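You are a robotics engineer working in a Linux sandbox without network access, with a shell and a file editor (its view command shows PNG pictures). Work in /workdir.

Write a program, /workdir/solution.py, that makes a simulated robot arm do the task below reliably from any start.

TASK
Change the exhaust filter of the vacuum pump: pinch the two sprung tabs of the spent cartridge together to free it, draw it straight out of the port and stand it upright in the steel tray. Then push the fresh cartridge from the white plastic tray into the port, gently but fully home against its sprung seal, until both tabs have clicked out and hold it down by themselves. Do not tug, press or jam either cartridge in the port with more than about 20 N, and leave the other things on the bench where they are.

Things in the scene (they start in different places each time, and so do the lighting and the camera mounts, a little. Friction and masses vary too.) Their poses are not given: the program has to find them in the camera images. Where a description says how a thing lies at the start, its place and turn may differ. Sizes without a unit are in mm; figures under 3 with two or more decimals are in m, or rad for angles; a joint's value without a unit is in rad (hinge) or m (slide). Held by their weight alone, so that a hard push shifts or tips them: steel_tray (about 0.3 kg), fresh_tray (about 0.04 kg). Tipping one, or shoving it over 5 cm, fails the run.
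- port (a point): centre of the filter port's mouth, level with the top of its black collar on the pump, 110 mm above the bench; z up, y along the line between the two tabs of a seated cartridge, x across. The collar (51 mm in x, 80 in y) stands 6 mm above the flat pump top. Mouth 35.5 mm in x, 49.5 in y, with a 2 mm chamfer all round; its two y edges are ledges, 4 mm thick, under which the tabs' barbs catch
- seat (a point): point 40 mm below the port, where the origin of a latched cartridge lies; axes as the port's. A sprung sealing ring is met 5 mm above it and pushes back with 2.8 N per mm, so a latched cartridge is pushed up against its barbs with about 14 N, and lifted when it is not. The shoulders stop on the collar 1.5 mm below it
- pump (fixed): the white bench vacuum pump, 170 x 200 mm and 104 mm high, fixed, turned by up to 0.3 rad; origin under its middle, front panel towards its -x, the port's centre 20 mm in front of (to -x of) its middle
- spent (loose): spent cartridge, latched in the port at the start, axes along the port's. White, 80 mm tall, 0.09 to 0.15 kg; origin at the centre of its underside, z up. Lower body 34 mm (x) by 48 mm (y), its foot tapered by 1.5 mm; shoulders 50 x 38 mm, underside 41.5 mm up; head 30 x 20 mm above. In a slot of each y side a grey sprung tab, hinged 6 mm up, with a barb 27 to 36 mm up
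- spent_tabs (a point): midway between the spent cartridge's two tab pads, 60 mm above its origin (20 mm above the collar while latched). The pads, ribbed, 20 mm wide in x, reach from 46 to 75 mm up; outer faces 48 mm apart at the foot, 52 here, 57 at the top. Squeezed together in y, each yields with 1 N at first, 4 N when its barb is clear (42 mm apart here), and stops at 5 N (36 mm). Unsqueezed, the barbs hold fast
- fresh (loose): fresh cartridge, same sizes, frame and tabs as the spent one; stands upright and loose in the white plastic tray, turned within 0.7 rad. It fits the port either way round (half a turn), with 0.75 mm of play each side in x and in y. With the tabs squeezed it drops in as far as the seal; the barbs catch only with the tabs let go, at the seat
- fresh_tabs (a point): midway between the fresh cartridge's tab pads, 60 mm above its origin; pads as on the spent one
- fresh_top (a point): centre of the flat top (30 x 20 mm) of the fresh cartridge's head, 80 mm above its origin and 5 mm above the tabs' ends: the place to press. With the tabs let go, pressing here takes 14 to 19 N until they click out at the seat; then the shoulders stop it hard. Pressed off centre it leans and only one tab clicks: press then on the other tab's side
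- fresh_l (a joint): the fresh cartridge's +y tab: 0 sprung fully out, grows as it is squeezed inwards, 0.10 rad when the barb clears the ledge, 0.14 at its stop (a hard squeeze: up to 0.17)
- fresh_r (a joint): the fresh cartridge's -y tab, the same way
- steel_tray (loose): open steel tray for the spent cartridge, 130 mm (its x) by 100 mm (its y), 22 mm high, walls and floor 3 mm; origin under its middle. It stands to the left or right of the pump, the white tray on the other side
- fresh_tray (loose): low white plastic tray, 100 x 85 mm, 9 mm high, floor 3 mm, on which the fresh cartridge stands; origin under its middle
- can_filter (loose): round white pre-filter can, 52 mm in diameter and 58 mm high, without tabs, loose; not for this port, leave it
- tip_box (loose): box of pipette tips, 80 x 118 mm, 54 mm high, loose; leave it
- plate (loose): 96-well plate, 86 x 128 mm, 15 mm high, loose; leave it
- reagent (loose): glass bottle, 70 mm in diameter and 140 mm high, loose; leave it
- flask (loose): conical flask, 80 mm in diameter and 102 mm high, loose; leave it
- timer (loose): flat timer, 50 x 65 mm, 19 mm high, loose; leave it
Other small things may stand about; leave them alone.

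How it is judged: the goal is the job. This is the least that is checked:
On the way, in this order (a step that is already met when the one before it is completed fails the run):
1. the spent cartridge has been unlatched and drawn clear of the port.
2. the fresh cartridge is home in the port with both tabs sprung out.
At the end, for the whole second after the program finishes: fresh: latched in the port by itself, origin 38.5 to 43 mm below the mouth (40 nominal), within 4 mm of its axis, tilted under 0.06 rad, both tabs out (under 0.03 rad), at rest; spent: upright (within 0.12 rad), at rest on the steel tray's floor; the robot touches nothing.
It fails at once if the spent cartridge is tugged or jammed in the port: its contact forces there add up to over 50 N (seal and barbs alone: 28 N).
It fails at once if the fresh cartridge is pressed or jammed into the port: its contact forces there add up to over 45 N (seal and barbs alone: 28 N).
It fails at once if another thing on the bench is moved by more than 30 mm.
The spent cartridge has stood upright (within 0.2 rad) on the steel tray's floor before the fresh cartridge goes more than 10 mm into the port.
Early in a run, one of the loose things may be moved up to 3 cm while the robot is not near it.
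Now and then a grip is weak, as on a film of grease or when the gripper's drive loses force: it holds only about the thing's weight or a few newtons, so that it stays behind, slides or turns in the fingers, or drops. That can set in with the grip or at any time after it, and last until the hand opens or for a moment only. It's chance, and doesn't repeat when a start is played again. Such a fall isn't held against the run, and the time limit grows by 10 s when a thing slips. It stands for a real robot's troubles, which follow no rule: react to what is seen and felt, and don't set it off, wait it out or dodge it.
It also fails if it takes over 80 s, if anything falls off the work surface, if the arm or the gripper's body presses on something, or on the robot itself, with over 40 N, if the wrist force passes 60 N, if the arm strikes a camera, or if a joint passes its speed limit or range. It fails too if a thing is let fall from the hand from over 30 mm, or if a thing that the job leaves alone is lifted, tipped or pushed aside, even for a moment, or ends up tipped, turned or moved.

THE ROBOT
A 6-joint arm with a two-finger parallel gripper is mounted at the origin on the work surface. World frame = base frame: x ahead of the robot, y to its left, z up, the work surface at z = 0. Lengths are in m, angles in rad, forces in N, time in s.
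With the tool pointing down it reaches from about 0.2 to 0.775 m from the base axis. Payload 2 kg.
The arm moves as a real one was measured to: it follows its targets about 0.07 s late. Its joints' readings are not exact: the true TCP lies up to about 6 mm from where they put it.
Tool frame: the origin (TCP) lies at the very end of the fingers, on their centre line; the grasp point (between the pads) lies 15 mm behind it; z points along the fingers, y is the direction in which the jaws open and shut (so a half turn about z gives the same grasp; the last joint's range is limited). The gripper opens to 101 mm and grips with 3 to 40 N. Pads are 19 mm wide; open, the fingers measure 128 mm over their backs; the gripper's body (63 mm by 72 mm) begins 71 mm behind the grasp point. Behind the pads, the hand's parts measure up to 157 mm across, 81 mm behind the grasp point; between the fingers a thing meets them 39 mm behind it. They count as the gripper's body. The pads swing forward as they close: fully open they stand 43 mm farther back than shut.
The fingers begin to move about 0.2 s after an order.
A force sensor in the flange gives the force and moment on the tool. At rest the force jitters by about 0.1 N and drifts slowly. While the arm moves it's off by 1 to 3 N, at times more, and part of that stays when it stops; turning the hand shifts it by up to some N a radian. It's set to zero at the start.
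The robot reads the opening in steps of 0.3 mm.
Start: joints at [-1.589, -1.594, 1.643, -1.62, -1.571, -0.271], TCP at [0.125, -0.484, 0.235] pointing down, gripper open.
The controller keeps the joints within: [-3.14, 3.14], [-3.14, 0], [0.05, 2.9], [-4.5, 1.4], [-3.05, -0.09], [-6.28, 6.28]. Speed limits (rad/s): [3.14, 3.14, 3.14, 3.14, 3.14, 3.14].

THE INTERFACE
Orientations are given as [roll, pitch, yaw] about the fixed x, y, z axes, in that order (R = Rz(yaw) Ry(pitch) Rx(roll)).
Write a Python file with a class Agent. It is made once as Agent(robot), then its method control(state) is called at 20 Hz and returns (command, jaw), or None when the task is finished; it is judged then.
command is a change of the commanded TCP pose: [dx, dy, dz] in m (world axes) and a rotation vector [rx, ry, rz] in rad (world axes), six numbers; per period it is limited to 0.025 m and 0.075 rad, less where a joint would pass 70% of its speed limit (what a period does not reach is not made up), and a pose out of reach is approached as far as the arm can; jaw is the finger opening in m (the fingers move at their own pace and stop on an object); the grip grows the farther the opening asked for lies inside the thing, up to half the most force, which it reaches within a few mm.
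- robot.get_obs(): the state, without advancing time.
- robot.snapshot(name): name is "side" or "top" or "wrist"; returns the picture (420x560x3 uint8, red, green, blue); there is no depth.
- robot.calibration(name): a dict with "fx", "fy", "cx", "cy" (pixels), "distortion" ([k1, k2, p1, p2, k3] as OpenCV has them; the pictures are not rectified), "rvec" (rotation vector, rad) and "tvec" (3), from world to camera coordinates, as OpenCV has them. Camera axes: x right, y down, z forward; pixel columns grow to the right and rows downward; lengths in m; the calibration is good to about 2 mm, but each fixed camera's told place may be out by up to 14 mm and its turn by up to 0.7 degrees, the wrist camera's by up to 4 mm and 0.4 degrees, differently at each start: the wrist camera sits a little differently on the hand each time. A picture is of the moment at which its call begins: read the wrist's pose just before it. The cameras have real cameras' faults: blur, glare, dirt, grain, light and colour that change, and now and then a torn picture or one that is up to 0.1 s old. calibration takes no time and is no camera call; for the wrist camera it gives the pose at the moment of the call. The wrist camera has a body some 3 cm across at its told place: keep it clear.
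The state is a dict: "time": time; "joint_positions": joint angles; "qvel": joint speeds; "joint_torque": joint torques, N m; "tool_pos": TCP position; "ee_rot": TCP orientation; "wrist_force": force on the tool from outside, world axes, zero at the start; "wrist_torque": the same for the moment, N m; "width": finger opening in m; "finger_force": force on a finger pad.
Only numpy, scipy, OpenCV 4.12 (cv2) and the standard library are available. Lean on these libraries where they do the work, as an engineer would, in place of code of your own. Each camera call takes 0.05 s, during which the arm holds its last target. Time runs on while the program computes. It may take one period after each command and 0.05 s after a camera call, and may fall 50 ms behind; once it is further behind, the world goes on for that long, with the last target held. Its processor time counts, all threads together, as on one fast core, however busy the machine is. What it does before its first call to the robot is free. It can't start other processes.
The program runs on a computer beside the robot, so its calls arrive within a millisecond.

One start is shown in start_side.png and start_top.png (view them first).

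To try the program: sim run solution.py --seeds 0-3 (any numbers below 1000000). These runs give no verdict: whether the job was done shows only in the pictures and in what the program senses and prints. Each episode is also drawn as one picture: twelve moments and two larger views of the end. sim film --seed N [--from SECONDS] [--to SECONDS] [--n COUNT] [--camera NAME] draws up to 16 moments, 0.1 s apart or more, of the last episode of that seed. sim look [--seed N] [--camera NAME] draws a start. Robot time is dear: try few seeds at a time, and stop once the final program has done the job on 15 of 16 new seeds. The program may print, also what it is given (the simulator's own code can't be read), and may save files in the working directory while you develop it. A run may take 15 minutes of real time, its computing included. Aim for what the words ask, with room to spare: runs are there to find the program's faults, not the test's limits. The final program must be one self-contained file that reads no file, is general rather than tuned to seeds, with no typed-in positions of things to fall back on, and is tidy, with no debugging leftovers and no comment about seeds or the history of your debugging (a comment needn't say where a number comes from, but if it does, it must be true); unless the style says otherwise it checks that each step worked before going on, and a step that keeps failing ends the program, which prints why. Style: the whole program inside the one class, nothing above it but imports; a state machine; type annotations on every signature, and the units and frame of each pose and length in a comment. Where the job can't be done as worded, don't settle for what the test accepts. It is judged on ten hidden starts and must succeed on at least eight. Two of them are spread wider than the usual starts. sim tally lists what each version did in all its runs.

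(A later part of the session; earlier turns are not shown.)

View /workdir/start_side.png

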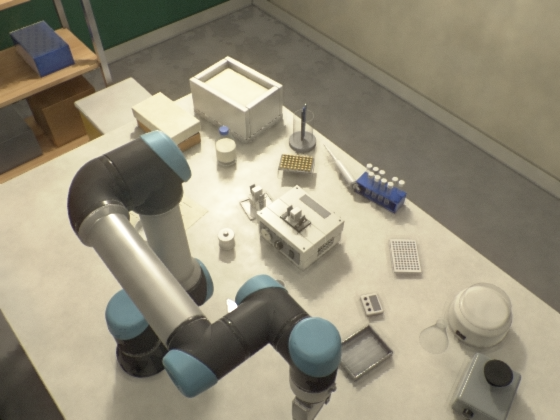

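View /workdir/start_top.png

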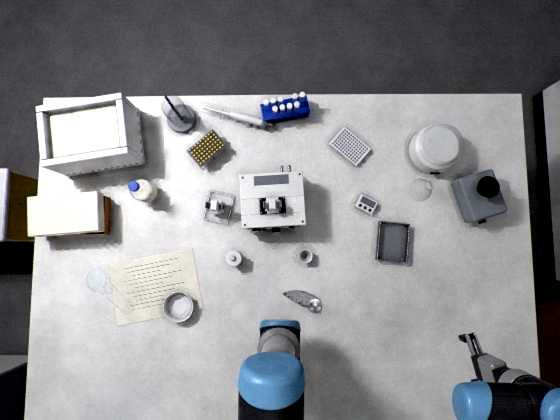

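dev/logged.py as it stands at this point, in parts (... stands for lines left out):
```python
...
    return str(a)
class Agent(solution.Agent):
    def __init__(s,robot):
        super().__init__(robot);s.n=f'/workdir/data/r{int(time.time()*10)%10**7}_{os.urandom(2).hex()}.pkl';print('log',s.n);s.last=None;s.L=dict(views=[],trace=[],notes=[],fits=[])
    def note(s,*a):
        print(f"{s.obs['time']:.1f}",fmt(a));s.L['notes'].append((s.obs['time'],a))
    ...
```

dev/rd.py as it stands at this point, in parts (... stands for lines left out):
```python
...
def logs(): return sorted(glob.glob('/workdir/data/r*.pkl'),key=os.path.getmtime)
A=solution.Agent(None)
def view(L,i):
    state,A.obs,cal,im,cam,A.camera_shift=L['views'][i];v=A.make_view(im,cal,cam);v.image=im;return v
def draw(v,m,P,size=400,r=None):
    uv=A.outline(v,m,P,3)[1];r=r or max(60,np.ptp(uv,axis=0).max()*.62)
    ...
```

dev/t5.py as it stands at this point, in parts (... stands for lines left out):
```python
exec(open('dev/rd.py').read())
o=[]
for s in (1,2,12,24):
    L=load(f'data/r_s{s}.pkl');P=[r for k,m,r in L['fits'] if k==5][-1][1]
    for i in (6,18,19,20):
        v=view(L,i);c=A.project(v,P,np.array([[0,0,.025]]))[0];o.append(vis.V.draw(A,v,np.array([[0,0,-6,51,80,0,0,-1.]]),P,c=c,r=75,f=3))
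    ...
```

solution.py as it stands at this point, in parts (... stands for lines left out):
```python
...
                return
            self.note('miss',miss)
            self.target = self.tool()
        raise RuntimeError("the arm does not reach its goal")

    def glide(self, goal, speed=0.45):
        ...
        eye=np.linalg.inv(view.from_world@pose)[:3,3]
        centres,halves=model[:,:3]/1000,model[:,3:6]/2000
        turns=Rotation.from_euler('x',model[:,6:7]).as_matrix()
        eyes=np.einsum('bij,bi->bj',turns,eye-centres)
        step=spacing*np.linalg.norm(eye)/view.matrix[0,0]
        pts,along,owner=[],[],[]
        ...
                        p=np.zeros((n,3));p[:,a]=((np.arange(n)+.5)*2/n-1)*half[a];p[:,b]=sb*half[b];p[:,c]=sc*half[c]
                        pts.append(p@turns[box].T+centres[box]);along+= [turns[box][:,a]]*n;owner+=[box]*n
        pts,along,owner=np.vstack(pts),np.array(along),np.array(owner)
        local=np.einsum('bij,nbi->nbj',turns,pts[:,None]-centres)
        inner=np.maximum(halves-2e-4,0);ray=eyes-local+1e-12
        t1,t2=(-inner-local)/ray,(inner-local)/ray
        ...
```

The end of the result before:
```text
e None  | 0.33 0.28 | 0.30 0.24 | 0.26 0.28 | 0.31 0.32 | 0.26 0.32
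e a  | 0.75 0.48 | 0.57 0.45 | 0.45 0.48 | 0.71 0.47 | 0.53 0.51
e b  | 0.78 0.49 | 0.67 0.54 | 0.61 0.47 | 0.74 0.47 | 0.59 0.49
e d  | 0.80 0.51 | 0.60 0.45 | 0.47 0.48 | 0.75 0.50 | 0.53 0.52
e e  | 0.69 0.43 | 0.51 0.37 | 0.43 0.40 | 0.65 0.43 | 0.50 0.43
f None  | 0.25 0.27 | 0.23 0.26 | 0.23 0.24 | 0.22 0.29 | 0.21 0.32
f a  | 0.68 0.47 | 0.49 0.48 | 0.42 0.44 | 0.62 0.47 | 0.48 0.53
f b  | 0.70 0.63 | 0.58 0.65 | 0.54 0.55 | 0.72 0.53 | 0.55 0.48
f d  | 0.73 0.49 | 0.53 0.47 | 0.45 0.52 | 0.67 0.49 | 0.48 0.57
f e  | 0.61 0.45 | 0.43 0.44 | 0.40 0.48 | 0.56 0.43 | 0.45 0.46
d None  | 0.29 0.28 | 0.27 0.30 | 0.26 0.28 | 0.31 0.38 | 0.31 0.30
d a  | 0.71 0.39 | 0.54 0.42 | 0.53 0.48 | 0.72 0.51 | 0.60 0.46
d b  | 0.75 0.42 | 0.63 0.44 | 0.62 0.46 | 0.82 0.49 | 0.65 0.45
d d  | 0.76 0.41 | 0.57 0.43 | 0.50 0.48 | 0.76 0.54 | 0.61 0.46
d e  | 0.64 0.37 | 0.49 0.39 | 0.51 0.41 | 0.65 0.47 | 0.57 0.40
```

```bash
cd /workdir; cp solution.py dev/v1.py; cat > solution.py <<'E'
from collections import Counter
from collections.abc import Generator, Iterable, Sequence
from types import SimpleNamespace
from typing import Any

import cv2
import numpy as np
from numpy.lib.stride_tricks import sliding_window_view
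from scipy.optimize import least_squares
from scipy.spatial.transform import Rotation


class Agent:
    """Changes the vacuum pump's exhaust filter.

    A state machine: each state is a generator that yields one command per control
    period and returns the name of the next state.

        survey -> find_port -> pinch -> lift -> stand -> check_standing     (spent)
               -> approach -> pinch -> lift -> insert -> press -> done      (fresh)
        a lost cartridge:  search -> approach | press | raise_fallen -> stand

    Units and frames: m, rad, N and s, except box models (mm) and pictures (pixels).
    A pose is a 4x4 matrix, in the world (base) frame as the joint readings give it,
    unless its comment names another frame. The port, cartridge, tray and tool frames
    are those of the task description.
    """

    Steps = Generator[np.ndarray, None, Any]  # yields commands, returns a result
    Match = tuple[float, np.ndarray]  # edge score (-1 to 1), pose (world)
    View = SimpleNamespace  # a picture's gradients and its camera's calibration

    class Dropped(Exception):
        """The fingers have closed on nothing while carrying a cartridge."""

    class Failed(Exception):
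        """The job cannot go on."""

    PERIOD = 0.05  # s
    MAX_VISITS = 7  # how often one state may be entered
    MAX_SETBACKS = 4  # how often one state may fail

    PORT_HEIGHT = 0.110  # m, mouth above the bench
    SEAT_DEPTH = 0.040  # m, latched cartridge's origin below the mouth
    SEAL_DEPTH = 0.035  # m, the same for one that rests on the seal
    GUIDED_DEPTH = 0.022  # m, from here on the port holds a cartridge upright
    PUMP_CENTRE = np.array([0.020, 0.0, -0.058])  # m, port frame
    PUMP_HALF = np.array([0.085, 0.100, 0.052])  # m, half sizes, port frame
    TRAY_FLOOR = 0.003  # m above the bench
    CARTRIDGE_HEIGHT = 0.080  # m

    JAW_OPEN = 0.101  # m
    JAW_CLEAR = 0.067  # m, clears the sprung-out tabs
    TAB_WIDTH = 0.036  # m, over the fully squeezed tabs
    HEAD_WIDTH = 0.029  # m, over the head, along the cartridge's x
    SQUEEZE = 0.008  # m, asked inside the thing for the full grip
    GRASP_HEIGHT = 0.049  # m, TCP above the origin of a pinched cartridge
    CARRY_CLEARANCE = 0.022  # m, a carried cartridge's foot above the mouth
    TRAVEL_HEIGHT = 0.200  # m, empty TCP above the bench
    CARRY_SPEED = 0.28  # m/s
    PRESS_FORCE = 18.0  # N, at which the first press stops
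    DOWN = np.diag([1.0, -1.0, -1.0, 1.0])  # tool pointing down, in an upright frame

    # How a box of a model compares with what lies around it in the picture.
    DARK, EITHER, BRIGHT, HIDES = -1, 0, 1, 2
    MARGIN = 240  # pixels of padding around the vote maps

    def __init__(self, robot: Any) -> None:
        self.robot = robot
        self.obs: dict[str, Any] = {}
        self.state = "survey"
        self.steps = self.survey()
        self.visits: Counter[str] = Counter()
        self.setbacks: Counter[str] = Counter()
        self.part = "spent"  # the cartridge being worked on
        self.jaw = self.JAW_OPEN  # m, commanded opening
        self.force_zero = np.zeros(3)  # N, world
        self.camera_shift = np.zeros(3)  # m, tool frame: wrist camera's told minus true place
        self.bench = 0.0  # m, world z of the bench
        self.tab_span = 0.0  # m, seen over the tabs of a latched cartridge
        self.press_offset = 0.0  # m, along the port's y
        self.target: np.ndarray | None = None  # commanded TCP pose, world
        self.held: np.ndarray | None = None  # gripped cartridge's pose, tool frame
        self.port = np.eye(4)  # pose, world
        self.cartridge = np.eye(4)  # where the cartridge was last known to be, world
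        self.steel_trays: list[np.ndarray] = []  # likely poses, best first, world
        self.white_trays: list[tuple[np.ndarray, np.ndarray]] = []  # tray and cartridge, likewise
        self.fresh_seen = False
        self.first_views: list[Agent.View] = []

    def control(self, state: dict[str, Any]) -> tuple[np.ndarray, float] | None:
        self.obs = state
        if self.target is None:
            self.target = self.tool()
        try:
            while self.state != "done":
                try:
                    return next(self.steps), self.jaw
                except StopIteration as end:
                    self.enter(end.value)
                except self.Dropped:
                    self.enter(self.setback("the cartridge slipped out of the fingers", "search"))
        except self.Failed as reason:
            print(f"Gave up in state '{self.state}' ({self.part} cartridge): {reason}.")
            return None
        print("Filter changed: the fresh cartridge is latched, the spent one stands in the steel tray.")
        return None

    def enter(self, state: str) -> None:
        self.visits[state] += 1
        if self.visits[state] > self.MAX_VISITS:
            raise self.Failed(f"'{state}' has been tried too often")
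        self.state = state
        if state != "done":
            self.steps = getattr(self, state)()

    def setback(self, reason: str, next_state: str) -> str:
        """Counts a failed step; gives the state that retries it, or ends the job."""
        self.setbacks[self.state] += 1
        if self.setbacks[self.state] >= self.MAX_SETBACKS:
            raise self.Failed(reason)
        print(f"{self.obs['time']:.1f} s, {self.state} ({self.part}): {reason}; going on with '{next_state}'.")
        return next_state

    # ------------------------------------------------------------------ states

    def survey(self) -> Steps:
        """Finds the pump from above, then the two trays with the wrist camera."""
        reach = 0.49  # m, world x of the middle of the arm's working range
        top = self.look("top")
        score, self.port = self.scan(top, self.pump_model(), (reach, 0, self.PORT_HEIGHT), 4, 0.14, 0.7)[0]
        if score < 0.3:
            yield from self.wait(0.5)
            return self.setback("the pump is not seen", "survey")

        shifts = [self.finger_shift(self.look())]
        sides = []
        self.first_views = []
        for side in (-1, 1):
            centre = np.array([reach, self.port[1, 3] + side * 0.29, 0.0])  # m, world
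            yield from self.move(self.lookout(centre, 0.39))
            view = self.look()
            shifts.append(self.finger_shift(view))
            self.first_views.append(view)
            sides.append((self.steel_candidates(view, top, centre), self.white_candidates(view, centre)))
        self.camera_shift = np.median(shifts, axis=0)

        steel_right = sides[0][0][0][0] + sides[1][1][0][0] > sides[1][0][0][0] + sides[0][1][0][0]
        steel_side, white_side = sides if steel_right else sides[::-1]
        self.steel_trays = [pose for _, pose in steel_side[0][:3]]
        self.white_trays = [poses for _, poses in white_side[1][:4]]
        self.jaw = self.JAW_CLEAR
        return "find_port"

    def find_port(self) -> Steps:
        """Measures the port from close by, and the look of a latched cartridge's tabs."""
        for height, radius, turn in ((0.10, 0.05, 0.12), (0.06, 0.005, 0.0)):  # m, m, rad
            yield from self.move(self.over(self.port, height))
            view = self.look()
            score, pose = self.locate(view, self.pump_model(), self.turned(self.port, turn, 0.04), radius,
                                      (0.01, 0.01, 0.005, 0.01, 0.01, 0.1))
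            if score < 0.35:
                return self.setback("the port is not seen", "find_port")
            self.port = self.level(pose)
        self.bench = self.port[2, 3] - self.PORT_HEIGHT
        self.cartridge = self.in_port(self.SEAT_DEPTH)
        self.tab_span = sum(self.tab_reaches(view))
        return "pinch"

    def approach(self) -> Steps:
        """Hovers over an upright cartridge and measures it."""
        self.jaw = self.JAW_CLEAR
        model, sigma = self.cartridge_model("plain"), (0.01, 0.01, 0.001, 0, 0, 0.1)
        self.cartridge = self.facing_ahead(self.cartridge)
        for height, radius, turn in ((0.15, 0.045, np.pi / 2), (0.10, 0.006, 0.1)):  # m, m, rad
            goal = self.over(self.cartridge, height)
            yield from self.travel(goal) if radius > 0.01 else self.move(goal)
            score, pose = self.locate(self.look(), model, self.turned(self.cartridge, turn, 0.1), radius, sigma)
            if score < 0.3:
                if self.part == "fresh" and not self.fresh_seen and len(self.white_trays) > 1:
                    self.white_trays.pop(0)
                    self.cartridge = self.on_floor(self.white_trays[0][1])
                    return self.setback("no cartridge stands here", "approach")
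                return self.setback("no cartridge stands here", "search")
            self.cartridge = self.facing_ahead(pose)
        self.fresh_seen |= self.part == "fresh"
        return "pinch"

    def pinch(self) -> Steps:
        """Squeezes the tabs of the upright cartridge under the hand."""
        height = self.GRASP_HEIGHT
        grasped = self.cartridge
        if self.depth(self.cartridge) > self.SEAL_DEPTH:  # the seal will lift it when the barbs let go
            grasped = self.in_port(self.SEAL_DEPTH)
        height -= self.pad_setback(self.JAW_CLEAR) - self.pad_setback(self.TAB_WIDTH)
        yield from self.move(self.over(grasped, height), 0.15)
        if (yield from self.grip(grasped, self.TAB_WIDTH)):
            return "lift"
        yield from self.release()
        return self.setback("the tabs are not squeezed", "search")

    def lift(self) -> Steps:
        """Takes the pinched cartridge straight up, to above the pump."""
        depth = self.depth(self.carried())
        if depth > 0 and not (yield from self.slide(depth + 0.003, 0.035, 10.0)):
            yield from self.release()
            return self.setback("the cartridge sticks in the port", "search")
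        rise = max(self.port[2, 3] + self.CARRY_CLEARANCE - (self.target @ self.held)[2, 3], 0.015)  # m
        yield from self.move(self.pose((0, 0, rise)) @ self.target, self.CARRY_SPEED)
        self.track_held(self.look())
        sag = self.port[2, 3] + self.CARRY_CLEARANCE - self.carried()[2, 3]  # m, slid in the fingers
        if sag > 0.006:
            yield from self.move(self.pose((0, 0, sag)) @ self.target, self.CARRY_SPEED)
        return "stand" if self.part == "spent" else "insert"

    def stand(self) -> Steps:
        """Carries the spent cartridge over the steel tray and stands it in the middle."""
        tray = self.on_floor(self.steel_trays[0])
        yield from self.move(self.over(tray, self.target[2, 3] - tray[2, 3]), self.CARRY_SPEED)
        view = self.look()
        self.track_held(view)
        score, pose = self.locate(view, self.steel_model(), self.turned(tray, 0.24, 0.06), 0.05,
                                  (0.01, 0.01, 0, 0, 0, 0.1))
        if score < 0.27:
            if len(self.steel_trays) > 1:
                self.steel_trays.append(self.steel_trays.pop(0))
            return self.setback("the steel tray is not seen", "stand")
        self.steel_trays[0] = pose
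        yield from self.set_down(self.on_floor(pose))
        return "check_standing"

    def check_standing(self) -> Steps:
        """Checks that the spent cartridge stands upright inside the steel tray."""
        yield from self.move(self.over(self.cartridge, 0.11))
        score, pose = self.locate(self.look(), self.cartridge_model("whole"), self.turned(self.cartridge, 0.3, 0.1),
                                  0.02, (0.01, 0.01, 0.002, 0.02, 0.02, 0.1))
        if score < 0.2 or not self.stands_in_tray(pose):
            return self.setback("it is not seen standing in the steel tray", "search")
        return self.take_up_fresh()

    def insert(self) -> Steps:
        """Lowers the pinched fresh cartridge into the port, as far as the seal."""
        yield from self.move(self.over(self.port, self.target[2, 3] - self.port[2, 3]), self.CARRY_SPEED)
        self.track_held(self.look())
        yield from self.move(self.hand_for(self.in_port(-0.004)), 0.1)
        yield from self.tare()
        yield from self.slide(-0.018 - 0.004, 0.018, 8.0)
        if self.depth(self.carried()) > 0.015:
            yield from self.slide(-0.022, 0.022, 6.0)
        yield from self.wait(0.15)
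        self.track_held(self.look())
        depth = self.depth(self.carried())
        if depth < self.GUIDED_DEPTH:
            return self.setback(f"it stopped {1000 * depth:.0f} mm into the port", "lift")
        yield from self.release()
        self.cartridge = self.in_port(min(depth, self.SEAL_DEPTH))
        return "press"

    def press(self) -> Steps:
        """Presses on the head with shut fingers, then checks that the barbs hold."""
        top = self.cartridge @ self.pose((0, self.press_offset, self.CARTRIDGE_HEIGHT))
        yield from self.move(self.over(top, 0.015), 0.25)
        self.jaw = 0.0
        yield from self.await_jaw()
        yield from self.move(self.over(top, 0.007))
        yield from self.tare()

        limit = self.PRESS_FORCE + min(self.setbacks["press"], 1) * 2.0  # N
        lowest = self.port[2, 3] + self.CARTRIDGE_HEIGHT - self.SEAT_DEPTH - 0.007  # m, world z
        while self.force()[2] < limit and self.target[2, 3] > lowest:
            step = np.clip((limit + 1.5 - self.force()[2]) * 4e-5, 6e-5, 5e-4)  # m
            yield self.command(self.pose(self.give() - (0, 0, step)) @ self.target)
        yield from self.wait(0.25)
        pressed, bottom = self.force()[2], self.tool()[2, 3]  # N, m (world z)
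        while self.force()[2] > 4.0 and self.tool()[2, 3] < bottom + 0.008:
            yield self.command(self.pose(self.give() + (0, 0, 3e-4)) @ self.target)
        rebound = self.tool()[2, 3] - bottom  # m, 1.5 mm when the barbs stop it

        yield from self.move(self.over(self.port, 0.06), 0.15)
        left, right = self.tab_reaches(self.look())
        if pressed < 10.0:
            return self.setback("nothing was there to press", "search")
        if rebound < 0.0032 and left + right > self.tab_span - 0.003:
            return "done"
        lopsided = abs(left - right) > 0.003
        self.press_offset = 0.006 * np.sign(right - left) * lopsided
        self.cartridge = self.in_port(self.SEAL_DEPTH)
        return self.setback("the tabs have not both clicked out", "press")

    def search(self) -> Steps:
        """Looks for a cartridge that is not where it should be."""
        self.jaw = self.JAW_CLEAR
        yield from self.await_jaw()
        yield from self.move(self.pose((0, 0, 0.04)) @ self.target)
        last = self.cartridge[:3, 3]  # m, world

        if np.linalg.norm((last - self.port[:3, 3])[:2]) < 0.03:
            yield from self.move(self.over(self.port, 0.11))
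            guesses = [self.in_port(depth) for depth in np.arange(self.SEAT_DEPTH, 0.01, -0.005)]
            score, pose = self.locate(self.look(), self.cartridge_model("docked"), guesses, 0.002,
                                      (0.001, 0.001, 0.002, 0.01, 0.01, 0.01))
            if score > 0.3:
                self.cartridge = self.in_port(self.depth(pose))
                return "press" if self.part == "fresh" and self.depth(pose) > self.GUIDED_DEPTH else "pinch"

        self.jaw = self.JAW_OPEN
        wider = self.setbacks["search"]
        yield from self.travel(self.lookout(last, 0.27 + 0.06 * wider))
        score, pose = self.find_lost(self.look(), last, 3 + wider)
        if score < 0.2:
            return self.setback("the cartridge is not found", "search")
        self.cartridge = pose
        if pose[2, 2] < 0.8:
            return "raise_fallen"
        if self.part == "spent" and self.stands_in_tray(pose):
            return self.take_up_fresh()
        return "approach"

    def raise_fallen(self) -> Steps:
        """Grips a lying cartridge with a slanted hand and stands it in its tray."""
        self.jaw = self.JAW_CLEAR
        yield from self.travel(self.lookout(self.cartridge @ (0, 0, 0.04, 1), self.cartridge[2, 3] + 0.10))
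        score, lying = self.locate(self.look(), self.cartridge_model("whole"), self.rocked(self.cartridge), 0.012,
                                   (0.01, 0.01, 0.003, 0.1, 0.1, 0.1))
        if score < 0.2:
            return self.setback("the lying cartridge is not seen from close by", "search")
        self.cartridge = lying
        tray = self.on_floor(self.steel_trays[0] if self.part == "spent" else self.white_trays[0][0])
        hand, width, place = self.plan_raise(lying, tray)

        self.jaw = width + 0.031
        swing = self.pad_setback(self.jaw) - self.pad_setback(width)  # m, along the tool's z
        yield from self.travel(hand @ self.pose((0, 0, -0.05)))
        yield from self.move(hand @ self.pose((0, 0, swing)), 0.12)
        if not (yield from self.grip(lying, width)):
            yield from self.release()
            yield from self.move(hand @ self.pose((0, 0, -0.05)))
            return self.setback("the lying cartridge is not gripped", "search")

        height = self.port[2, 3] + 0.06  # m, world z of the cartridge's origin on the way
        yield from self.glide(self.pose((0, 0, max(height - lying[2, 3], 0.05))) @ self.target, self.CARRY_SPEED)
        yield from self.move(self.hand_for(self.pose((0, 0, height - place[2, 3])) @ place), self.CARRY_SPEED)
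        yield from self.set_down(place)
        yield from self.glide(self.target @ self.pose((0, 0, -0.07)))
        self.cartridge = self.facing_ahead(self.cartridge)
        yield from self.glide(self.over(self.cartridge, 0.15))
        return "check_standing" if self.part == "spent" else "approach"

    def take_up_fresh(self) -> str:
        self.part = "fresh"
        self.cartridge = self.on_floor(self.white_trays[0][1])
        return "approach"

    # ------------------------------------------------------------ manipulation

    def grip(self, cartridge: np.ndarray, width: float) -> Steps:
        """Closes on a cartridge (pose, world) that is `width` (m) wide; tells if it holds."""
        yield from self.tare()
        yield from self.work_jaw(width - self.SQUEEZE, width)
        if abs(self.obs["width"] - width) > 0.004 or self.obs["finger_force"] < 8.0:
            return False
        self.held = np.linalg.inv(self.tool()) @ cartridge
        return True

    def release(self) -> Steps:
        if self.held is not None:
            self.cartridge, self.held = self.carried(), None
        self.jaw = self.obs["width"] - 0.002
        yield from self.work_jaw(self.JAW_CLEAR, self.obs["width"])

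    def work_jaw(self, opening: float, stop: float) -> Steps:
        """Moves the fingers slowly to `opening` (m); a thing stops them at `stop` (m).

        The hand moves along its z against the pads' swing, and gives way sideways.
        """
        count = int(abs(opening - self.jaw) / 0.0022) + 2
        orders = np.linspace(self.jaw, opening, count)  # m
        swing = self.pad_setback(self.obs["width"])
        for tick in range(count + 6):
            self.jaw = float(orders[min(tick, count - 1)])
            coming = max(orders[np.clip(tick - 2, 0, count - 1)], stop)  # the fingers lag the arm
            advance, swing = self.pad_setback(coming) - swing, self.pad_setback(coming)
            yield self.command(self.pose(self.give()) @ self.target @ self.pose((0, 0, advance)))

    def await_jaw(self) -> Steps:
        for _ in range(30):
            if abs(self.obs["width"] - self.jaw) < 0.002:
                break
            yield self.command(self.target)

    def set_down(self, place: np.ndarray) -> Steps:
        """Stands the carried cartridge at `place` (pose, world), feeling for the floor."""
        yield from self.move(self.hand_for(self.pose((0, 0, 0.010)) @ place), self.CARRY_SPEED)
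        yield from self.tare()
        yield from self.slide(-0.020, 0.014, 2.5)
        yield from self.release()
        self.cartridge = place

    def hand_for(self, cartridge: np.ndarray) -> np.ndarray:
        """TCP pose (world) that puts the carried cartridge at an upright pose (world).

        A turn in the fingers that is within the camera's error is not corrected.
        """
        hand = cartridge @ np.linalg.inv(self.held)
        if Rotation.from_matrix((self.DOWN @ self.held)[:3, :3]).magnitude() < 0.07:
            hand = self.over(cartridge, 0.0)
            hand[:3, 3] -= hand[:3, :3] @ self.held[:3, 3]
        return hand

    def plan_raise(self, lying: np.ndarray, tray: np.ndarray) -> tuple[np.ndarray, float, np.ndarray]:
        """Chooses how to grip a lying cartridge and how to stand it on a tray (poses, world).

        Returns the TCP pose (world), the gripped width (m) and the standing pose (world).
        """
        on_tab = abs(lying[2, 1]) > abs(lying[2, 0])  # then the head is gripped instead of the tabs
        jaws = lying[:3, 0 if on_tab else 1]
        grasp_point = lying[:3, :3] @ (0, 0, 0.066) + lying[:3, 3]  # m, world
        upward = np.cross(jaws, lying[:3, 2])
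        upward *= np.sign(upward[2])
        width = self.HEAD_WIDTH if on_tab else self.TAB_WIDTH
        plans = []
        for slant in (0.6, 0.8, 1.0, 1.2):  # rad, between the hand's axis and the cartridge's
            for way in (1, -1):
                axis = -np.cos(slant) * lying[:3, 2] - np.sin(slant) * upward
                hand = np.eye(4)
                hand[:3, :3] = np.column_stack([np.cross(way * jaws, axis), way * jaws, axis])
                hand[:3, 3] = grasp_point + (0.012 + self.pad_setback(width)) * axis
                for place in self.turned(tray, np.pi, np.pi / 4)[1:]:
                    standing = place @ np.linalg.inv(lying) @ hand
                    room = min(self.clearance(hand), self.clearance(standing), 0.025)
                    turning = abs(self.yaw(hand)) + abs(self.yaw(standing) - self.yaw(hand)) + abs(self.yaw(standing))
                    plans.append((room - 0.002 * turning, (hand, width, place)))
        return self.ranked(plans)[0][1]

    def clearance(self, hand: np.ndarray) -> float:
        """Room (m) that a TCP pose (world) leaves to the bench, the pump and the arm's limits."""
        balls = np.array([  # m, tool frame: centre and radius of the camera, the hand's parts and the wrist
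            [0.093, 0, -0.174, 0.04], [0, 0.04, -0.02, 0.005], [0, -0.04, -0.02, 0.005],
            [0, 0.045, -0.09, 0.025], [0, -0.045, -0.09, 0.025], [0, 0, -0.12, 0.045],
            [0, 0, -0.22, 0.06], [0, 0, -0.333, 0.13]])
        centres = balls[:, :3] @ hand[:3, :3].T + hand[:3, 3]
        from_pump = np.abs((centres - self.port[:3, 3]) @ self.port[:3, :3] - self.PUMP_CENTRE) - self.PUMP_HALF
        room = np.minimum(np.linalg.norm(np.maximum(from_pump, 0), axis=1), centres[:, 2] - self.bench) - balls[:, 3]
        wrist = centres[-1] - (0, 0, 0.16)  # m, from the shoulder
        return float(min(room.min(), 0.80 - np.linalg.norm(wrist), np.linalg.norm(wrist[:2]) - 0.30))

    # ------------------------------------------------------------------ motion

    def travel(self, goal: np.ndarray) -> Steps:
        """Takes the empty hand to a TCP pose (world) by a way above the things on the bench."""
        for waypoint in (self.target.copy(), goal.copy()):
            if waypoint[2, 3] < self.bench + self.TRAVEL_HEIGHT - 0.01:
                waypoint[2, 3] = self.bench + self.TRAVEL_HEIGHT
                yield from self.glide(waypoint)
        yield from self.move(goal)

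    def move(self, goal: np.ndarray, speed: float = 0.5) -> Steps:
        """Goes to a TCP pose (world) at up to `speed` (m/s) and checks the arrival."""
        for _ in range(3):
            yield from self.glide(goal, speed)
            yield from self.wait(0.2)
            miss = np.linalg.inv(goal) @ self.tool()
            if np.linalg.norm(miss[:3, 3]) < 0.001 and Rotation.from_matrix(miss[:3, :3]).magnitude() < 0.005:
                return
            yield from self.wait(0.2)
            self.target = self.tool()  # the controller has cut a step short
        if np.linalg.norm(miss[:3, 3]) > 0.1 * (self.tool()[2, 3] - self.bench - self.TRAVEL_HEIGHT):
            raise self.Failed("the arm does not reach its goal")

    def glide(self, goal: np.ndarray, speed: float = 0.5) -> Steps:
        """Commands a smooth straight move to a TCP pose (world) at up to `speed` (m/s)."""
        start, before = self.target, self.force()
        shift = goal[:3, 3] - start[:3, 3]  # m, world
        spin = self.yaw(goal) - self.yaw(start)  # rad, never through half a turn: spares the last joint's range
        tilt = Rotation.from_matrix((self.pose((0, 0, 0), -spin) @ goal)[:3, :3] @ start[:3, :3].T).as_rotvec()
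        length, angle = np.linalg.norm(shift), np.hypot(spin, np.linalg.norm(tilt))
        seconds = max(1.5 * length / speed, np.sqrt(1.5 * length / speed), 1.1 * angle, np.sqrt(0.7 * angle), 0.1)
        count = int(np.ceil(seconds / self.PERIOD))
        for time in np.arange(1, count + 1) / count:
            part = time * time * (3 - 2 * time)
            pose = self.pose((0, 0, 0), part * spin) @ self.rigid((0, 0, 0), part * tilt) @ start
            pose[:3, 3] = start[:3, 3] + part * shift
            yield self.command(pose)
            if np.linalg.norm(self.force() - before) > 18.0 + 8.0 * angle:
                yield self.command(self.pose(-0.004 * shift / (length + 1e-6)) @ self.tool())
                raise self.Failed("the hand has bumped into something")

    def slide(self, rise: float, speed: float, limit: float) -> Steps:
        """Rises by `rise` (m, world z) at `speed` (m/s), giving way sideways.

        Tells whether it got there before the resistance passed `limit` (N).
        """
        goal, step = self.target[2, 3] + rise, 0.0
        while abs(goal - self.target[2, 3]) > 1e-6:
            if -np.sign(rise) * self.force()[2] > limit:
                yield self.command(self.pose((0, 0, self.tool()[2, 3] - self.target[2, 3])) @ self.target)
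                return False
            step = min(step + 4e-4, speed * self.PERIOD)
            down = np.clip(self.target[2, 3] - goal, -step, step)
            yield self.command(self.pose(self.give() - (0, 0, down)) @ self.target)
        return True

    def give(self) -> np.ndarray:
        """A step (m, world) that yields to the sideways force."""
        side = self.force() * (1, 1, 0)
        size = np.linalg.norm(side)
        return side / (size + 1e-9) * np.clip((size - 1.5) * 5e-5, 0, 3e-4)

    def wait(self, seconds: float) -> Steps:
        for _ in range(round(seconds / self.PERIOD)):
            yield self.command(self.target)

    def tare(self) -> Steps:
        readings = []
        for _ in range(3):
            yield self.command(self.target)
            readings.append(self.obs["wrist_force"])
        self.force_zero = np.mean(readings, axis=0)

    def command(self, pose: np.ndarray) -> np.ndarray:
        """The command that moves the target to a TCP pose (world); watches the grip."""
        if self.held is not None and self.obs["width"] < self.jaw + 0.002:
            self.cartridge, self.held = self.carried(), None
            raise self.Dropped
        turn = Rotation.from_matrix(pose[:3, :3] @ self.target[:3, :3].T).as_rotvec()
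        shift = pose[:3, 3] - self.target[:3, 3]
        self.target = pose
        return np.concatenate([shift, turn])

    def force(self) -> np.ndarray:
        """Force on the tool (N, world) since the last tare."""
        return np.asarray(self.obs["wrist_force"]) - self.force_zero

    # ---------------------------------------------------------------- geometry

    def tool(self) -> np.ndarray:
        """Measured TCP pose (world)."""
        return self.rigid(self.obs["tool_pos"], Rotation.from_euler("xyz", self.obs["ee_rot"]).as_rotvec())

    def carried(self) -> np.ndarray:
        """Pose (world) of the gripped cartridge."""
        return self.tool() @ self.held

    @staticmethod
    def rigid(position: Sequence[float], rotvec: Sequence[float]) -> np.ndarray:
        """Pose from a position (m) and a rotation vector (rad), in their frame."""
        pose = np.eye(4)
        pose[:3, :3] = cv2.Rodrigues(np.asarray(rotvec, float))[0]
        pose[:3, 3] = position
        return pose

    def pose(self, position: Sequence[float], yaw: float = 0.0) -> np.ndarray:
        """Upright pose from a position (m) and a yaw (rad), in their frame."""
        return self.rigid(position, (0, 0, yaw))

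    @staticmethod
    def yaw(pose: np.ndarray) -> float:
        """Heading (rad, world) of a pose's x axis."""
        return float(np.arctan2(pose[1, 0], pose[0, 0]))

    def level(self, pose: np.ndarray) -> np.ndarray:
        """The pose (world) without its tilt."""
        return self.pose(pose[:3, 3], self.yaw(pose))

    def facing_ahead(self, cartridge: np.ndarray) -> np.ndarray:
        """Of an upright cartridge's two equal poses (world), the one nearer to the hand's rest."""
        yaw = self.yaw(cartridge)
        return self.pose(cartridge[:3, 3], yaw - np.pi * np.sign(yaw) * (abs(yaw) > 1.9))

    def on_floor(self, pose: np.ndarray) -> np.ndarray:
        """The pose (world), upright and at the height of a tray's floor."""
        return self.pose((pose[0, 3], pose[1, 3], self.bench + self.TRAY_FLOOR), self.yaw(pose))

    def in_port(self, depth: float) -> np.ndarray:
        """Pose (world) of a cartridge `depth` (m) below the mouth."""
        return self.port @ self.pose((0, 0, -depth))

    def depth(self, cartridge: np.ndarray) -> float:
        """How far (m) a cartridge (pose, world) is inside the port; 0 if it is elsewhere."""
        offset = cartridge[:3, 3] - self.port[:3, 3]
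        return float(-offset[2]) if np.linalg.norm(offset[:2]) < 0.015 else 0.0

    def over_pump(self, point: np.ndarray, margin: float) -> bool:
        """Whether a point (m, world) is over the pump's outline, widened by `margin` (m)."""
        local = (point[:3] - self.port[:3, 3]) @ self.port[:3, :3] - self.PUMP_CENTRE
        return bool(np.all(np.abs(local[:2]) < self.PUMP_HALF[:2] + margin))

    def stands_in_tray(self, cartridge: np.ndarray) -> bool:
        """Whether a cartridge (pose, world) is upright with its whole foot inside the steel tray."""
        local = np.linalg.inv(self.steel_trays[0]) @ cartridge
        extent = np.abs(local[:2, 3]) + np.abs(local[:2, :2]) @ (0.017, 0.024)  # m, tray frame
        return bool(cartridge[2, 2] > np.cos(0.15) and np.all(extent < (0.062, 0.047)))

    def over(self, pose: np.ndarray, height: float) -> np.ndarray:
        """TCP pose (world) pointing down, `height` (m) above a pose (world) and turned like it."""
        return self.level(pose) @ self.pose((0, 0, height)) @ self.DOWN

    def lookout(self, point: np.ndarray, height: float) -> np.ndarray:
        """TCP pose at world z `height` (m) with the wrist camera over a point (m, world)."""
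        return self.rigid((max(point[0] - 0.045, 0.33), point[1], height), (0, -0.25, 0)) @ self.DOWN

    def turned(self, pose: np.ndarray, span: float, step: float) -> list[np.ndarray]:
        """A pose (world) turned about its z by up to `span` (rad) each way."""
        count = round(span / step)
        return [pose @ self.pose((0, 0, 0), step * index) for index in range(-count, count + 1)]

    def rocked(self, lying: np.ndarray) -> list[np.ndarray]:
        """A lying cartridge's pose (world) turned and pitched a little."""
        across = np.cross(lying[:3, 2], (0, 0, 1))
        poses = []
        for yaw in (-0.12, -0.06, 0.0, 0.06, 0.12):
            for pitch in (-0.15, 0.0, 0.15, 0.3):
                pose = self.pose((0, 0, 0), yaw) @ self.rigid((0, 0, 0), pitch * across) @ lying
                pose[:3, 3] = lying[:3, 3]
                poses.append(pose)
        return poses

    @staticmethod
    def pad_setback(width: float) -> float:
        """How far (m, tool z) the fingertips stand behind the TCP at an opening (m)."""
        return float(0.0547 - np.sqrt(0.0548**2 - (0.0032 + min(width, 0.101) / 2) ** 2))

    # ------------------------------------------------------------------ models
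    # A model has one row per box: centre (mm) and sizes (mm) in the thing's frame,
    # roll about its x (rad) and tone. A box without thickness is a patch on a face.

    def cartridge_model(self, kind: str) -> np.ndarray:
        """'plain': only what shows in any light; 'whole'; 'docked': in the port; 'pinched'."""
        plain = kind == "plain"
        rows = [[0, 0, 78.8, 29, 19.3, 0, 0, self.BRIGHT],  # top of the head
                [15, 0, 64, 0, 11.5, 15, 0, self.DARK],  # label
                [0, 0, 63, 29, 19.3, 31.5, 0, self.HIDES if plain else self.EITHER],  # head
                [0, 0, 44.4, 48.5, 38.5, 5.8, 0, self.HIDES if plain else self.BRIGHT],  # shoulders
                [0, 0, 22.25, 34, 48, 38.5, 0, self.HIDES if plain or kind == "docked" else self.EITHER]]  # body
        for side in (1, -1):
            if kind == "pinched":
                rows.append([0, side * 23, 66, 20, 18, 40, 0, self.HIDES])  # tab and finger
            else:
                tone = self.EITHER if kind == "docked" else self.DARK
                rows.append([0, side * 24.3, 60, 20, 4, 29.3, -side * 0.154, tone])  # tab pad
        return np.array(rows, float)

    def pump_model(self) -> np.ndarray:
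        """Collar, label and screws of the pump's top, and the cartridge that hides some; port frame."""
        rows = [[0, 0, -3, 51, 80, 6, 0, self.DARK], [82, 0, -6, 30, 110, 0, 0, self.DARK]]
        rows += [[x, y, -5.5, 5.5, 5.5, 0, 0, self.DARK] for x in (95, -55) for y in (90, -90)]
        rows += [[0, 0, 4, 50, 38, 6, 0, self.HIDES], [0, 0, 24, 30, 56, 32, 0, self.HIDES]]
        return np.array(rows, float)

    def steel_model(self) -> np.ndarray:
        return np.array([[0, 0, 11, 130, 100, 22, 0, self.DARK]], float)

    def white_model(self) -> np.ndarray:
        """The white tray's bright rim, shaded inner wall and bright floor."""
        return np.array([[0, 0, 9, 101, 86, 0, 0, self.BRIGHT], [0, 0, 9, 95, 80, 0, 0, self.DARK],
                         [0, 0, 3, 86, 71, 0, 0, self.BRIGHT]], float)

    def finger_model(self) -> np.ndarray:
        """The two fingertips at the present opening; tool frame."""
        gap, back = 500 * self.obs["width"], 1000 * self.pad_setback(self.obs["width"])  # mm
        return np.array([[0, side * (gap + 6.35), -back - 15.2, 18, 12.6, 30.4, 0, self.DARK] for side in (1, -1)])

    # -------------------------------------------------------------- perception

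    def finger_shift(self, view: View) -> np.ndarray:
        """Where the fingers are seen, less where they are (m, tool frame): the camera mount's error."""
        tool = self.tool()
        _, seen = self.locate(view, self.finger_model(), [tool], 0.01, (0.004, 0.004, 0.004, 0, 0, 0))
        return (np.linalg.inv(tool) @ seen)[:3, 3]

    def steel_candidates(self, view: View, top: View, centre: np.ndarray) -> list[Match]:
        """Likely steel trays around `centre` (m, world), judged in the wrist and top pictures."""
        model = self.steel_model()
        return self.ranked([(score + 0.5 * self.sweep(top, model, [pose], 0.025)[0][0], pose)
                            for score, pose in self.scan(view, model, centre, 4, 0.11, 0.9)
                            if not self.over_pump(pose[:3, 3], 0.02)] + [(0.0, self.pose(centre))])

    def white_candidates(self, view: View, centre: np.ndarray) -> list[tuple[float, tuple[np.ndarray, np.ndarray]]]:
        """Likely white trays around `centre` (m, world), with the cartridge on each (poses, world)."""
        found = [(0.0, (self.pose(centre), self.pose(centre)))]
        for score, tray in self.scan(view, self.white_model(), centre, 4, 0.11, 1.0):
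            if not self.over_pump(tray[:3, 3], 0.02):
                guesses = self.turned(self.pose(tray[:3, 3]), np.pi / 2, np.pi / 20)
                extra, cartridge = self.sweep(view, self.cartridge_model("plain"), guesses, 0.018)[0]
                found.append((score + extra, (tray, cartridge)))
        return self.ranked(found)

    def track_held(self, view: View) -> None:
        """Measures the pinched cartridge's pose in the hand; it may have slid or turned."""
        model, tool = self.cartridge_model("pinched"), self.tool()
        sigma = (0.004, 0.004, 0.003, 0.01, 0.01, 0.02)
        score, pose = self.locate(view, model, [tool @ self.held], 0.004, sigma)
        pads = self.pose((0, 0, 0.066))  # cartridge frame
        guesses = [tool @ self.DOWN @ self.pose((0, 0, -self.GRASP_HEIGHT - slid))
                   @ pads @ self.rigid((0, 0, 0), (0, pitch, 0)) @ np.linalg.inv(pads)
                   for slid in np.arange(-0.006, 0.025, 0.006) for pitch in np.arange(-0.4, 0.41, 0.1)]
        slip_score, slipped = self.locate(view, model, guesses, 0.006, sigma)
        if slip_score > score + 0.04:
            score, pose = slip_score, slipped
        if score > 0.2:
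            self.held = np.linalg.inv(tool) @ pose

    def tab_reaches(self, view: View) -> tuple[float, float]:
        """How far (m) the ends of the +y and -y tabs reach from the port's axis, against the black collar."""
        reaches = np.arange(0.017, 0.032, 0.0002)  # m
        found = []
        for side in (1, -1):
            points = [(x, side * y, 0.035) for y in reaches for x in np.linspace(-0.002, 0.008, 9)]  # m, port frame
            pixels = self.project(view, self.port, np.array(points)).reshape(len(reaches), -1, 2)
            inward = (pixels[0, 0] - pixels[-1, 0]) / np.linalg.norm(pixels[0, 0] - pixels[-1, 0])
            brightening = self.slope(view, pixels, inward).mean(axis=1)
            middle = brightening[1:-1]
            peaks = (middle > brightening[:-2]) & (middle >= brightening[2:]) & (middle > 0.012)
            found.append(float(reaches[1:-1][peaks].max(initial=reaches[0])))
        return found[0], found[1]

    def find_lost(self, view: View, centre: np.ndarray, tiles: int) -> Match:
        """The likeliest cartridge, standing or lying, on the bench or the pump around `centre` (m, world)."""
        model = self.cartridge_model("whole")
        rests = [(self.pose((0, 0, 0)), np.pi / 2),  # pose over the support, span of yaws (rad)
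                 (self.rigid((0.04, 0, 0.016), (0, 0.2 - np.pi / 2, 0)), np.pi),
                 (self.rigid((0, 0.04, 0.024), (np.pi / 2 - 0.1, 0, 0)), np.pi)]
        found = []
        for place in self.tiles(centre, tiles, 0.1):
            for on_pump in {self.over_pump(place, 0.05), self.over_pump(place, -0.05)}:
                place[2] = self.bench + (0.104 if on_pump else 0.001)
                for rest, span in rests:
                    guesses = [pose @ rest for pose in self.turned(self.pose(place), span, np.pi / 20)[1:]]
                    found += [match for match in self.sweep(view, model, guesses, 0.055, 2)[:2]
                              if self.over_pump(match[1] @ (0, 0, 0.035, 1), 0.0) == on_pump]
        judged = []
        for _, guess in self.ranked(found)[:12]:
            score, pose = self.locate(view, model, [guess], 0.004, (0.01, 0.01, 0.003, 0.05, 0.05, 0.1))
            if self.part == "fresh" and self.stands_in_tray(pose):
                continue
            if self.part == "spent" and np.linalg.norm((pose - self.white_trays[0][1])[:2, 3]) < 0.045:
                continue
            judged.append((score, pose))
        return self.ranked(judged + [(0.0, np.eye(4))])[0]

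    def look(self, camera: str = "wrist") -> View:
        """Takes the median of three pictures, which drops a torn or stale one."""
        self.obs = self.robot.get_obs()
        calibration = self.robot.calibration(camera)
        pictures = [self.robot.snapshot(camera).mean(axis=2, dtype=np.float32) for _ in range(3)]
        return self.make_view(np.median(pictures, axis=0), calibration, camera)

    def make_view(self, grey: np.ndarray, calibration: dict[str, Any], camera: str) -> View:
        from_world = self.rigid(calibration["tvec"], calibration["rvec"])  # the world's pose, camera frame
        if camera == "wrist":
            from_world = from_world @ self.pose(self.tool()[:3, :3] @ self.camera_shift)
        grey = cv2.GaussianBlur(grey, (0, 0), 0.9)
        brightness = 8 * (cv2.blur(grey, (21, 21)) + 10.0)
        matrix = [[calibration["fx"], 0, calibration["cx"]], [0, calibration["fy"], calibration["cy"]], [0, 0, 1]]
        return SimpleNamespace(
            gx=cv2.Sobel(grey, cv2.CV_32F, 1, 0) / brightness, gy=cv2.Sobel(grey, cv2.CV_32F, 0, 1) / brightness,
            matrix=np.array(matrix, float), distortion=np.asarray(calibration["distortion"], float),
            from_world=from_world, votes=None)

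    # ------------------------------------------------------------ edge matcher

    @staticmethod
    def ranked(scored: Iterable[tuple[float, Any]]) -> list[tuple[float, Any]]:
        scored = list(scored)
        return [scored[index] for index in np.argsort([-score for score, _ in scored])]

    @staticmethod
    def tiles(centre: Sequence[float], count: int, size: float) -> list[np.ndarray]:
        """Centres (m, world) of a level square of count x count tiles, each `size` (m) wide."""
        offsets = (np.arange(count) - (count - 1) / 2) * size
        return [np.asarray(centre[:3]) + (x, y, 0) for x in offsets for y in offsets]

    def scan(self, view: View, model: np.ndarray, centre: Sequence[float], count: int, size: float,
             span: float) -> list[Match]:
        """Distinct upright matches in tiles of `size` (m) around `centre` (m, world), yaw within `span` (rad)."""
        rough = [self.sweep(view, model, self.turned(self.pose(place), span, 0.1), 0.55 * size)[0]
                 for place in self.tiles(centre, count, size)]
        found: list[Agent.Match] = []
        for score, pose in self.ranked(self.polish(view, model, guess, (0.01, 0.01, 0, 0, 0, 0.1), (4, 2))
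                                       for _, guess in self.ranked(rough)[:10]):
            if all(np.linalg.norm((pose - other)[:3, 3]) > 0.012 for _, other in found):
                found.append((score, pose))
        return found

    def locate(self, view: View, model: np.ndarray, guesses: Sequence[np.ndarray], radius: float,
               sigma: Sequence[float]) -> Match:
        """The best match within `radius` (m) of any of the guessed poses (world)."""
        return self.ranked(self.polish(view, model, pose, sigma, (4, 2.5, 1.5))
                           for _, pose in self.sweep(view, model, guesses, radius)[:3])[0]

    def sweep(self, view: View, model: np.ndarray, guesses: Sequence[np.ndarray], radius: float,
              stride: int = 1) -> list[Match]:
        """Shifts each guessed pose (world) levelly by up to `radius` (m) to where its outline fits best."""
        votes, found = self.votes(view), []
        for guess in guesses:
            anchor = guess[:3, :3] @ model[0, :3] / 1000 + guess[:3, 3]  # m, world
            distance = max((view.from_world @ np.append(anchor, 1))[2], 0.05)  # m
            reach = min(round(radius * view.matrix[0, 0] / distance), self.MARGIN // 2 - 1)  # pixels
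            _, pixels, normals, signed = self.outline(view, model, guess, 4)
            kinds = np.round(np.arctan2(normals[:, 1], normals[:, 0]) * 8 / np.pi).astype(int) % 16
            kinds = np.where(signed, kinds, 16 + kinds % 8)
            windows = sliding_window_view(votes, (2 * reach + 1,) * 2, axis=(1, 2))[..., ::stride, ::stride]
            corners = np.round(pixels).astype(int) + self.MARGIN - reach
            columns, rows = np.clip(corners, 0, (windows.shape[2] - 1, windows.shape[1] - 1)).T
            _, score, _, best = cv2.minMaxLoc(windows[kinds, rows, columns].mean(axis=0))
            pixel = self.project(view, np.eye(4), anchor[None])[0] + np.array(best) * stride - reach
            found.append((score, self.pose(self.unproject(view, pixel, anchor[2]) - anchor) @ guess))
        return self.ranked(found)

    def polish(self, view: View, model: np.ndarray, guess: np.ndarray, sigma: Sequence[float],
               reaches: Sequence[float]) -> Match:
        """Fits a pose (world) to the edges found within each of `reaches` (pixels) in turn.

        sigma: the guess's uncertainty along (m) and about (rad) the world's axes; 0 holds it fixed.
        """
        scales = np.diag(sigma)[:, np.flatnonzero(sigma)]

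        def moved(change: np.ndarray) -> np.ndarray:
            shift, turn = np.split(scales @ change, 2)
            return self.rigid(guess[:3, 3] + shift, turn) @ self.pose(-guess[:3, 3]) @ guess

        def residuals(change: np.ndarray) -> np.ndarray:
            misses = ((self.project(view, moved(change), points) - edges) * normals).sum(axis=1)
            return np.append(weights * misses, 0.4 * change)

        change = np.zeros(scales.shape[1])
        for reach in reaches:
            points, pixels, normals, signed = self.outline(view, model, moved(change), 3)
            offsets = np.arange(-reach - 0.5, reach + 0.6, 0.5)
            slopes = self.slope(view, pixels[:, None] + offsets[:, None] * normals[:, None], normals[:, None])
            slopes = np.where(signed[:, None], slopes, np.abs(slopes))
            before, middle, after = slopes[:, :-2], slopes[:, 1:-1], slopes[:, 2:]
            peaks = np.where((middle >= before) & (middle > after), np.maximum(middle, 0), 0)
            between = np.clip(0.25 * (after - before) / np.maximum(2 * middle - before - after, 1e-9), -0.25, 0.25)
            best = np.arange(len(peaks)), (peaks * np.exp(-(offsets[1:-1] / reach) ** 2)).argmax(axis=1)
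            edges = pixels + (offsets[1:-1] + between)[best][:, None] * normals
            weights = peaks[best] / (peaks[best] + 0.02)
            change = least_squares(residuals, change, loss="cauchy", f_scale=reach / 4, max_nfev=5, xtol=1e-2).x
        return self.sweep(view, model, [moved(change)], 0.0)[0]

    def outline(self, view: View, model: np.ndarray, pose: np.ndarray, spacing: float) -> tuple[np.ndarray, ...]:
        """Samples the boxes' visible silhouettes, about `spacing` pixels apart, at a pose (world).

        Returns the points (m, model frame), their pixels, the normals towards the
        brighter side, and whether that side is known.
        """
        eye = np.linalg.inv(view.from_world @ pose)[:3, 3]  # m, model frame
        centres, halves = model[:, :3] / 1000, model[:, 3:6] / 2000  # m
        turns = Rotation.from_euler("x", model[:, 6:7]).as_matrix()
        eyes = np.einsum("bij,bi->bj", turns, eye - centres)  # m, each box's frame
        step = spacing * np.linalg.norm(eye) / view.matrix[0, 0]  # m
        points, directions, owners = [], [], []
        for box in np.flatnonzero(model[:, 7] != self.HIDES):
            half = halves[box]
            for a, b, c in ((0, 1, 2), (1, 2, 0), (2, 0, 1)):
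                count = round(2 * half[a] / step)
                for side_b, side_c in ((1, 1), (1, -1), (-1, 1), (-1, -1)):
                    if count and (side_b * eyes[box, b] > half[b]) != (side_c * eyes[box, c] > half[c]):
                        edge = np.empty((count, 3))
                        edge[:, a] = (np.arange(1, 2 * count, 2) / count - 1) * half[a]
                        edge[:, b], edge[:, c] = side_b * half[b], side_c * half[c]
                        points.append(edge @ turns[box].T + centres[box])
                        directions += [turns[box, :, a]] * count
                        owners += [box] * count
        points = np.vstack(points)

        local = np.einsum("bij,nbi->nbj", turns, points[:, None] - centres)
        inner, rays = np.maximum(halves - 2e-4, 0), eyes - local + 1e-12
        crossings = np.stack([(-inner - local) / rays, (inner - local) / rays])
        hidden = np.maximum(crossings.min(axis=0).max(axis=2), 0) < crossings.max(axis=0).min(axis=2)
        seen = ~hidden.any(axis=1)
        points, directions, owners = points[seen], np.array(directions)[seen], np.array(owners)[seen]

        everything = self.project(view, pose, np.vstack([points, points + 1e-3 * directions, centres]))
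        pixels, ahead, middles = np.split(everything, [len(points), 2 * len(points)])
        normals = (ahead - pixels) @ np.array([[0, 1], [-1, 0]])
        normals /= np.linalg.norm(normals, axis=1, keepdims=True) + 1e-9
        normals *= np.sign(((middles[owners] - pixels) * normals).sum(axis=1, keepdims=True))
        normals[model[owners, 7] == self.DARK] *= -1
        return points, pixels, normals, model[owners, 7] != self.EITHER

    def votes(self, view: View) -> np.ndarray:
        """Padded maps of how well each pixel fits an edge: 16 signed directions, then 8 unsigned."""
        if view.votes is None:
            size = cv2.magnitude(view.gx, view.gy) + 1e-9
            strength = size / (size + 0.02)
            view.votes = np.zeros((24, *np.add(size.shape, 2 * self.MARGIN)), np.float32)
            maps = view.votes[:, self.MARGIN:-self.MARGIN, self.MARGIN:-self.MARGIN]
            for index, angle in enumerate(np.arange(8, dtype=np.float32) * np.pi / 8):
                cosine = (view.gx * np.cos(angle) + view.gy * np.sin(angle)) / size
                square = cosine * cosine
                maps[index] = strength * cosine * square * square
                maps[index + 8] = -maps[index]
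                maps[index + 16] = maps[index] * cosine - strength * 5 / 16  # zero on a random texture
        return view.votes

    @staticmethod
    def slope(view: View, pixels: np.ndarray, normals: np.ndarray) -> np.ndarray:
        """Relative change of brightness per pixel along the normals, on a grid of pixels."""
        grid = pixels.astype(np.float32)
        return (cv2.remap(view.gx, grid, None, cv2.INTER_CUBIC) * normals[..., 0]
                + cv2.remap(view.gy, grid, None, cv2.INTER_CUBIC) * normals[..., 1])

    @staticmethod
    def project(view: View, pose: np.ndarray, points: np.ndarray) -> np.ndarray:
        """Pixels of points (m) given in the frame of a pose (world)."""
        seen = view.from_world @ pose
        return cv2.projectPoints(np.ascontiguousarray(points, float), cv2.Rodrigues(seen[:3, :3])[0],
                                 seen[:3, 3].copy(), view.matrix, view.distortion)[0][:, 0]

    @staticmethod
    def unproject(view: View, pixel: np.ndarray, height: float) -> np.ndarray:
        """The point (m, world) seen at a pixel that lies at world z `height` (m)."""
        camera = np.linalg.inv(view.from_world)
        ray = camera[:3, :3] @ np.append(cv2.undistortPoints(pixel.reshape(1, 1, 2), view.matrix, view.distortion), 1)
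        return camera[:3, 3] + ray * (height - camera[2, 3]) / ray[2]
E
cat > dev/logged.py <<'E'
import sys,pickle,time,os
sys.path.insert(0,'/workdir')
import numpy as np
import solution
from scipy.spatial.transform import Rotation
def fmt(a):
    if isinstance(a,np.ndarray) and a.shape==(4,4):
        return '['+' '.join(f'{x:.1f}' for x in a[:3,3]*1000)+' | '+' '.join(f'{x:.3f}' for x in Rotation.from_matrix(a[:3,:3]).as_euler('xyz'))+']'
    if isinstance(a,np.ndarray): return '('+' '.join(f'{x:.2f}' for x in a.ravel())+')'
    if isinstance(a,(tuple,list)): return ' '.join(fmt(x) for x in a)
    if isinstance(a,(float,np.floating)): return f'{a:.4f}' if abs(a)<.1 else f'{a:.2f}'
    return str(a)
class Agent(solution.Agent):
    def __init__(s,robot):
        super().__init__(robot);s.n=f'/workdir/data/r{int(time.time()*10)%10**7}_{os.urandom(2).hex()}.pkl';print('log',s.n);s.last=None;s.nv=-1;s.quiet=False;s.L=dict(views=[],trace=[],notes=[],fits=[])
    def note(s,*a):
        s.L['notes'].append(f"{s.obs['time']:.1f} {s.state} "+fmt(a))
    def make_view(s,grey,cal,camera):
        v=super().make_view(grey,cal,camera);s.nv+=1;v.idx=s.nv
        s.L['views'].append((s.state,s.obs,cal,grey.astype('uint8'),camera,s.camera_shift.copy()));return v
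    def locate(s,view,model,*a,**k):
        r=super().locate(view,model,*a,**k)
        if not s.quiet and s.state!='survey': s.L['fits'].append((view.idx,model,r));s.note('locate',view.idx,r)
        return r
    def steel_candidates(s,*a):
        r=super().steel_candidates(*a);s.note('steel',r[:2]);return r
    def white_candidates(s,*a):
        r=super().white_candidates(*a);s.note('white',[(x,p[1]) for x,p in r[:2]]);return r
    def track_held(s,view):
        s.quiet=True;super().track_held(view);s.quiet=False
        m=s.cartridge_model('pinched');r=s.sweep(view,m,[s.carried()],0)[0];s.L['fits'].append((view.idx,m,r));s.note('held',view.idx,r[0],s.DOWN@s.held,s.obs['width'],s.obs['finger_force'])
    def find_lost(s,view,*a):
        s.quiet=True;r=super().find_lost(view,*a);s.quiet=False;s.L['fits'].append((view.idx,s.cartridge_model('whole'),r));s.note('lost',view.idx,r);return r
    def tab_reaches(s,v):
        r=super().tab_reaches(v);s.note('tabs',v.idx,r,s.tab_span);s.L['fits'].append((v.idx,s.cartridge_model('docked'),(0,s.in_port(.04))));return r
    def inject(s,r): return r
    def control(s,st):
        try: r=s.inject(super().control(st))
        except Exception:
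            import traceback;traceback.print_exc(file=sys.stdout);r=None
        s.L['trace'].append((s.state,st,s.target,s.jaw,s.force_zero))
        if r is None or s.state!=s.last or len(s.L['trace'])>60:
            s.last=s.state
            with open(s.n,'ab') as f: pickle.dump(s.L,f)
            s.L={k:[] for k in s.L}
        return r
E
python3 - <<'E'
s=open('/workdir/dev/rd.py').read()
s=s.replace("v=A.make_view(im,cal,cam);v.image=im;return v","g=im.mean(2) if im.ndim==3 else im;v=A.make_view(g.astype('float32'),cal,cam);v.image=im if im.ndim==3 else np.dstack([im]*3);return v")
s+="def notes(L): print('\\n'.join(L['notes']))\n"
open('/workdir/dev/rd.py','w').write(s)
E
cat > dev/t8.py <<'E'
exec(open('dev/rd.py').read())
import time
for s in (1,2,5,12,24):
    L=load(f'data/r_s{s}.pkl');F=lambda i:[r for k,m,r in L['fits'] if k==i][-1][1]
    A.port=A.level(F(5));A.bench=A.port[2,3]-.11;print('---',s)
    t=time.time();top=view(L,0)
    for i,side in ((2,-1),(3,1)):
        v=view(L,i);c=np.array([.49,A.port[1,3]+side*.29,0]);print(fmt([(a,p[:2,3]) for a,p in A.steel_candidates(v,top,c)[:2]]),'||',fmt([(a,p[1][:2,3]) for a,p in A.white_candidates(v,c)[:3]]))
    print('t',time.time()-t)
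    print('tabs',[np.array(A.tab_reaches(view(L,i)))*1000 for i in (5,18,20)])
    print('tray',fmt(A.locate(view(L,9),A.steel_model(),A.turned(A.on_floor(F(9)),.24,.06),.05,(.01,.01,0,0,0,.1))))
    for k in ('whole','plain'):
        print('stand',k,fmt(A.locate(view(L,11),A.cartridge_model(k),A.turned(A.on_floor(F(9)),.3,.1),.02,(0.01, 0.01, 0.002, 0.02, 0.02, 0.1))))
        for i in (12,13): print(' fresh',k,fmt(A.locate(view(L,i),A.cartridge_model(k),A.turned(A.on_floor(F(13)),1.57,.1),.045,(0.01, 0.01, 0.001, 0, 0, 0.1))))
    for i in (6,18): print('dock',fmt(A.locate(view(L,i),A.cartridge_model('docked'),[A.in_port(d) for d in np.arange(.04,.01,-.005)],.002,(0.001, 0.001, 0.002, 0.01, 0.01, 0.01))))
    for i in (8,10,15,16,17):
        v=view(L,i);A.held=A.DOWN@A.pose((0,0,-.043));t=time.time();A.track_held(v);print(' held',i,fmt((A.sweep(v,A.cartridge_model('pinched'),[A.carried()],0)[0][0],A.DOWN@A.held,time.time()-t)))
E
python3 dev/t8.py
```

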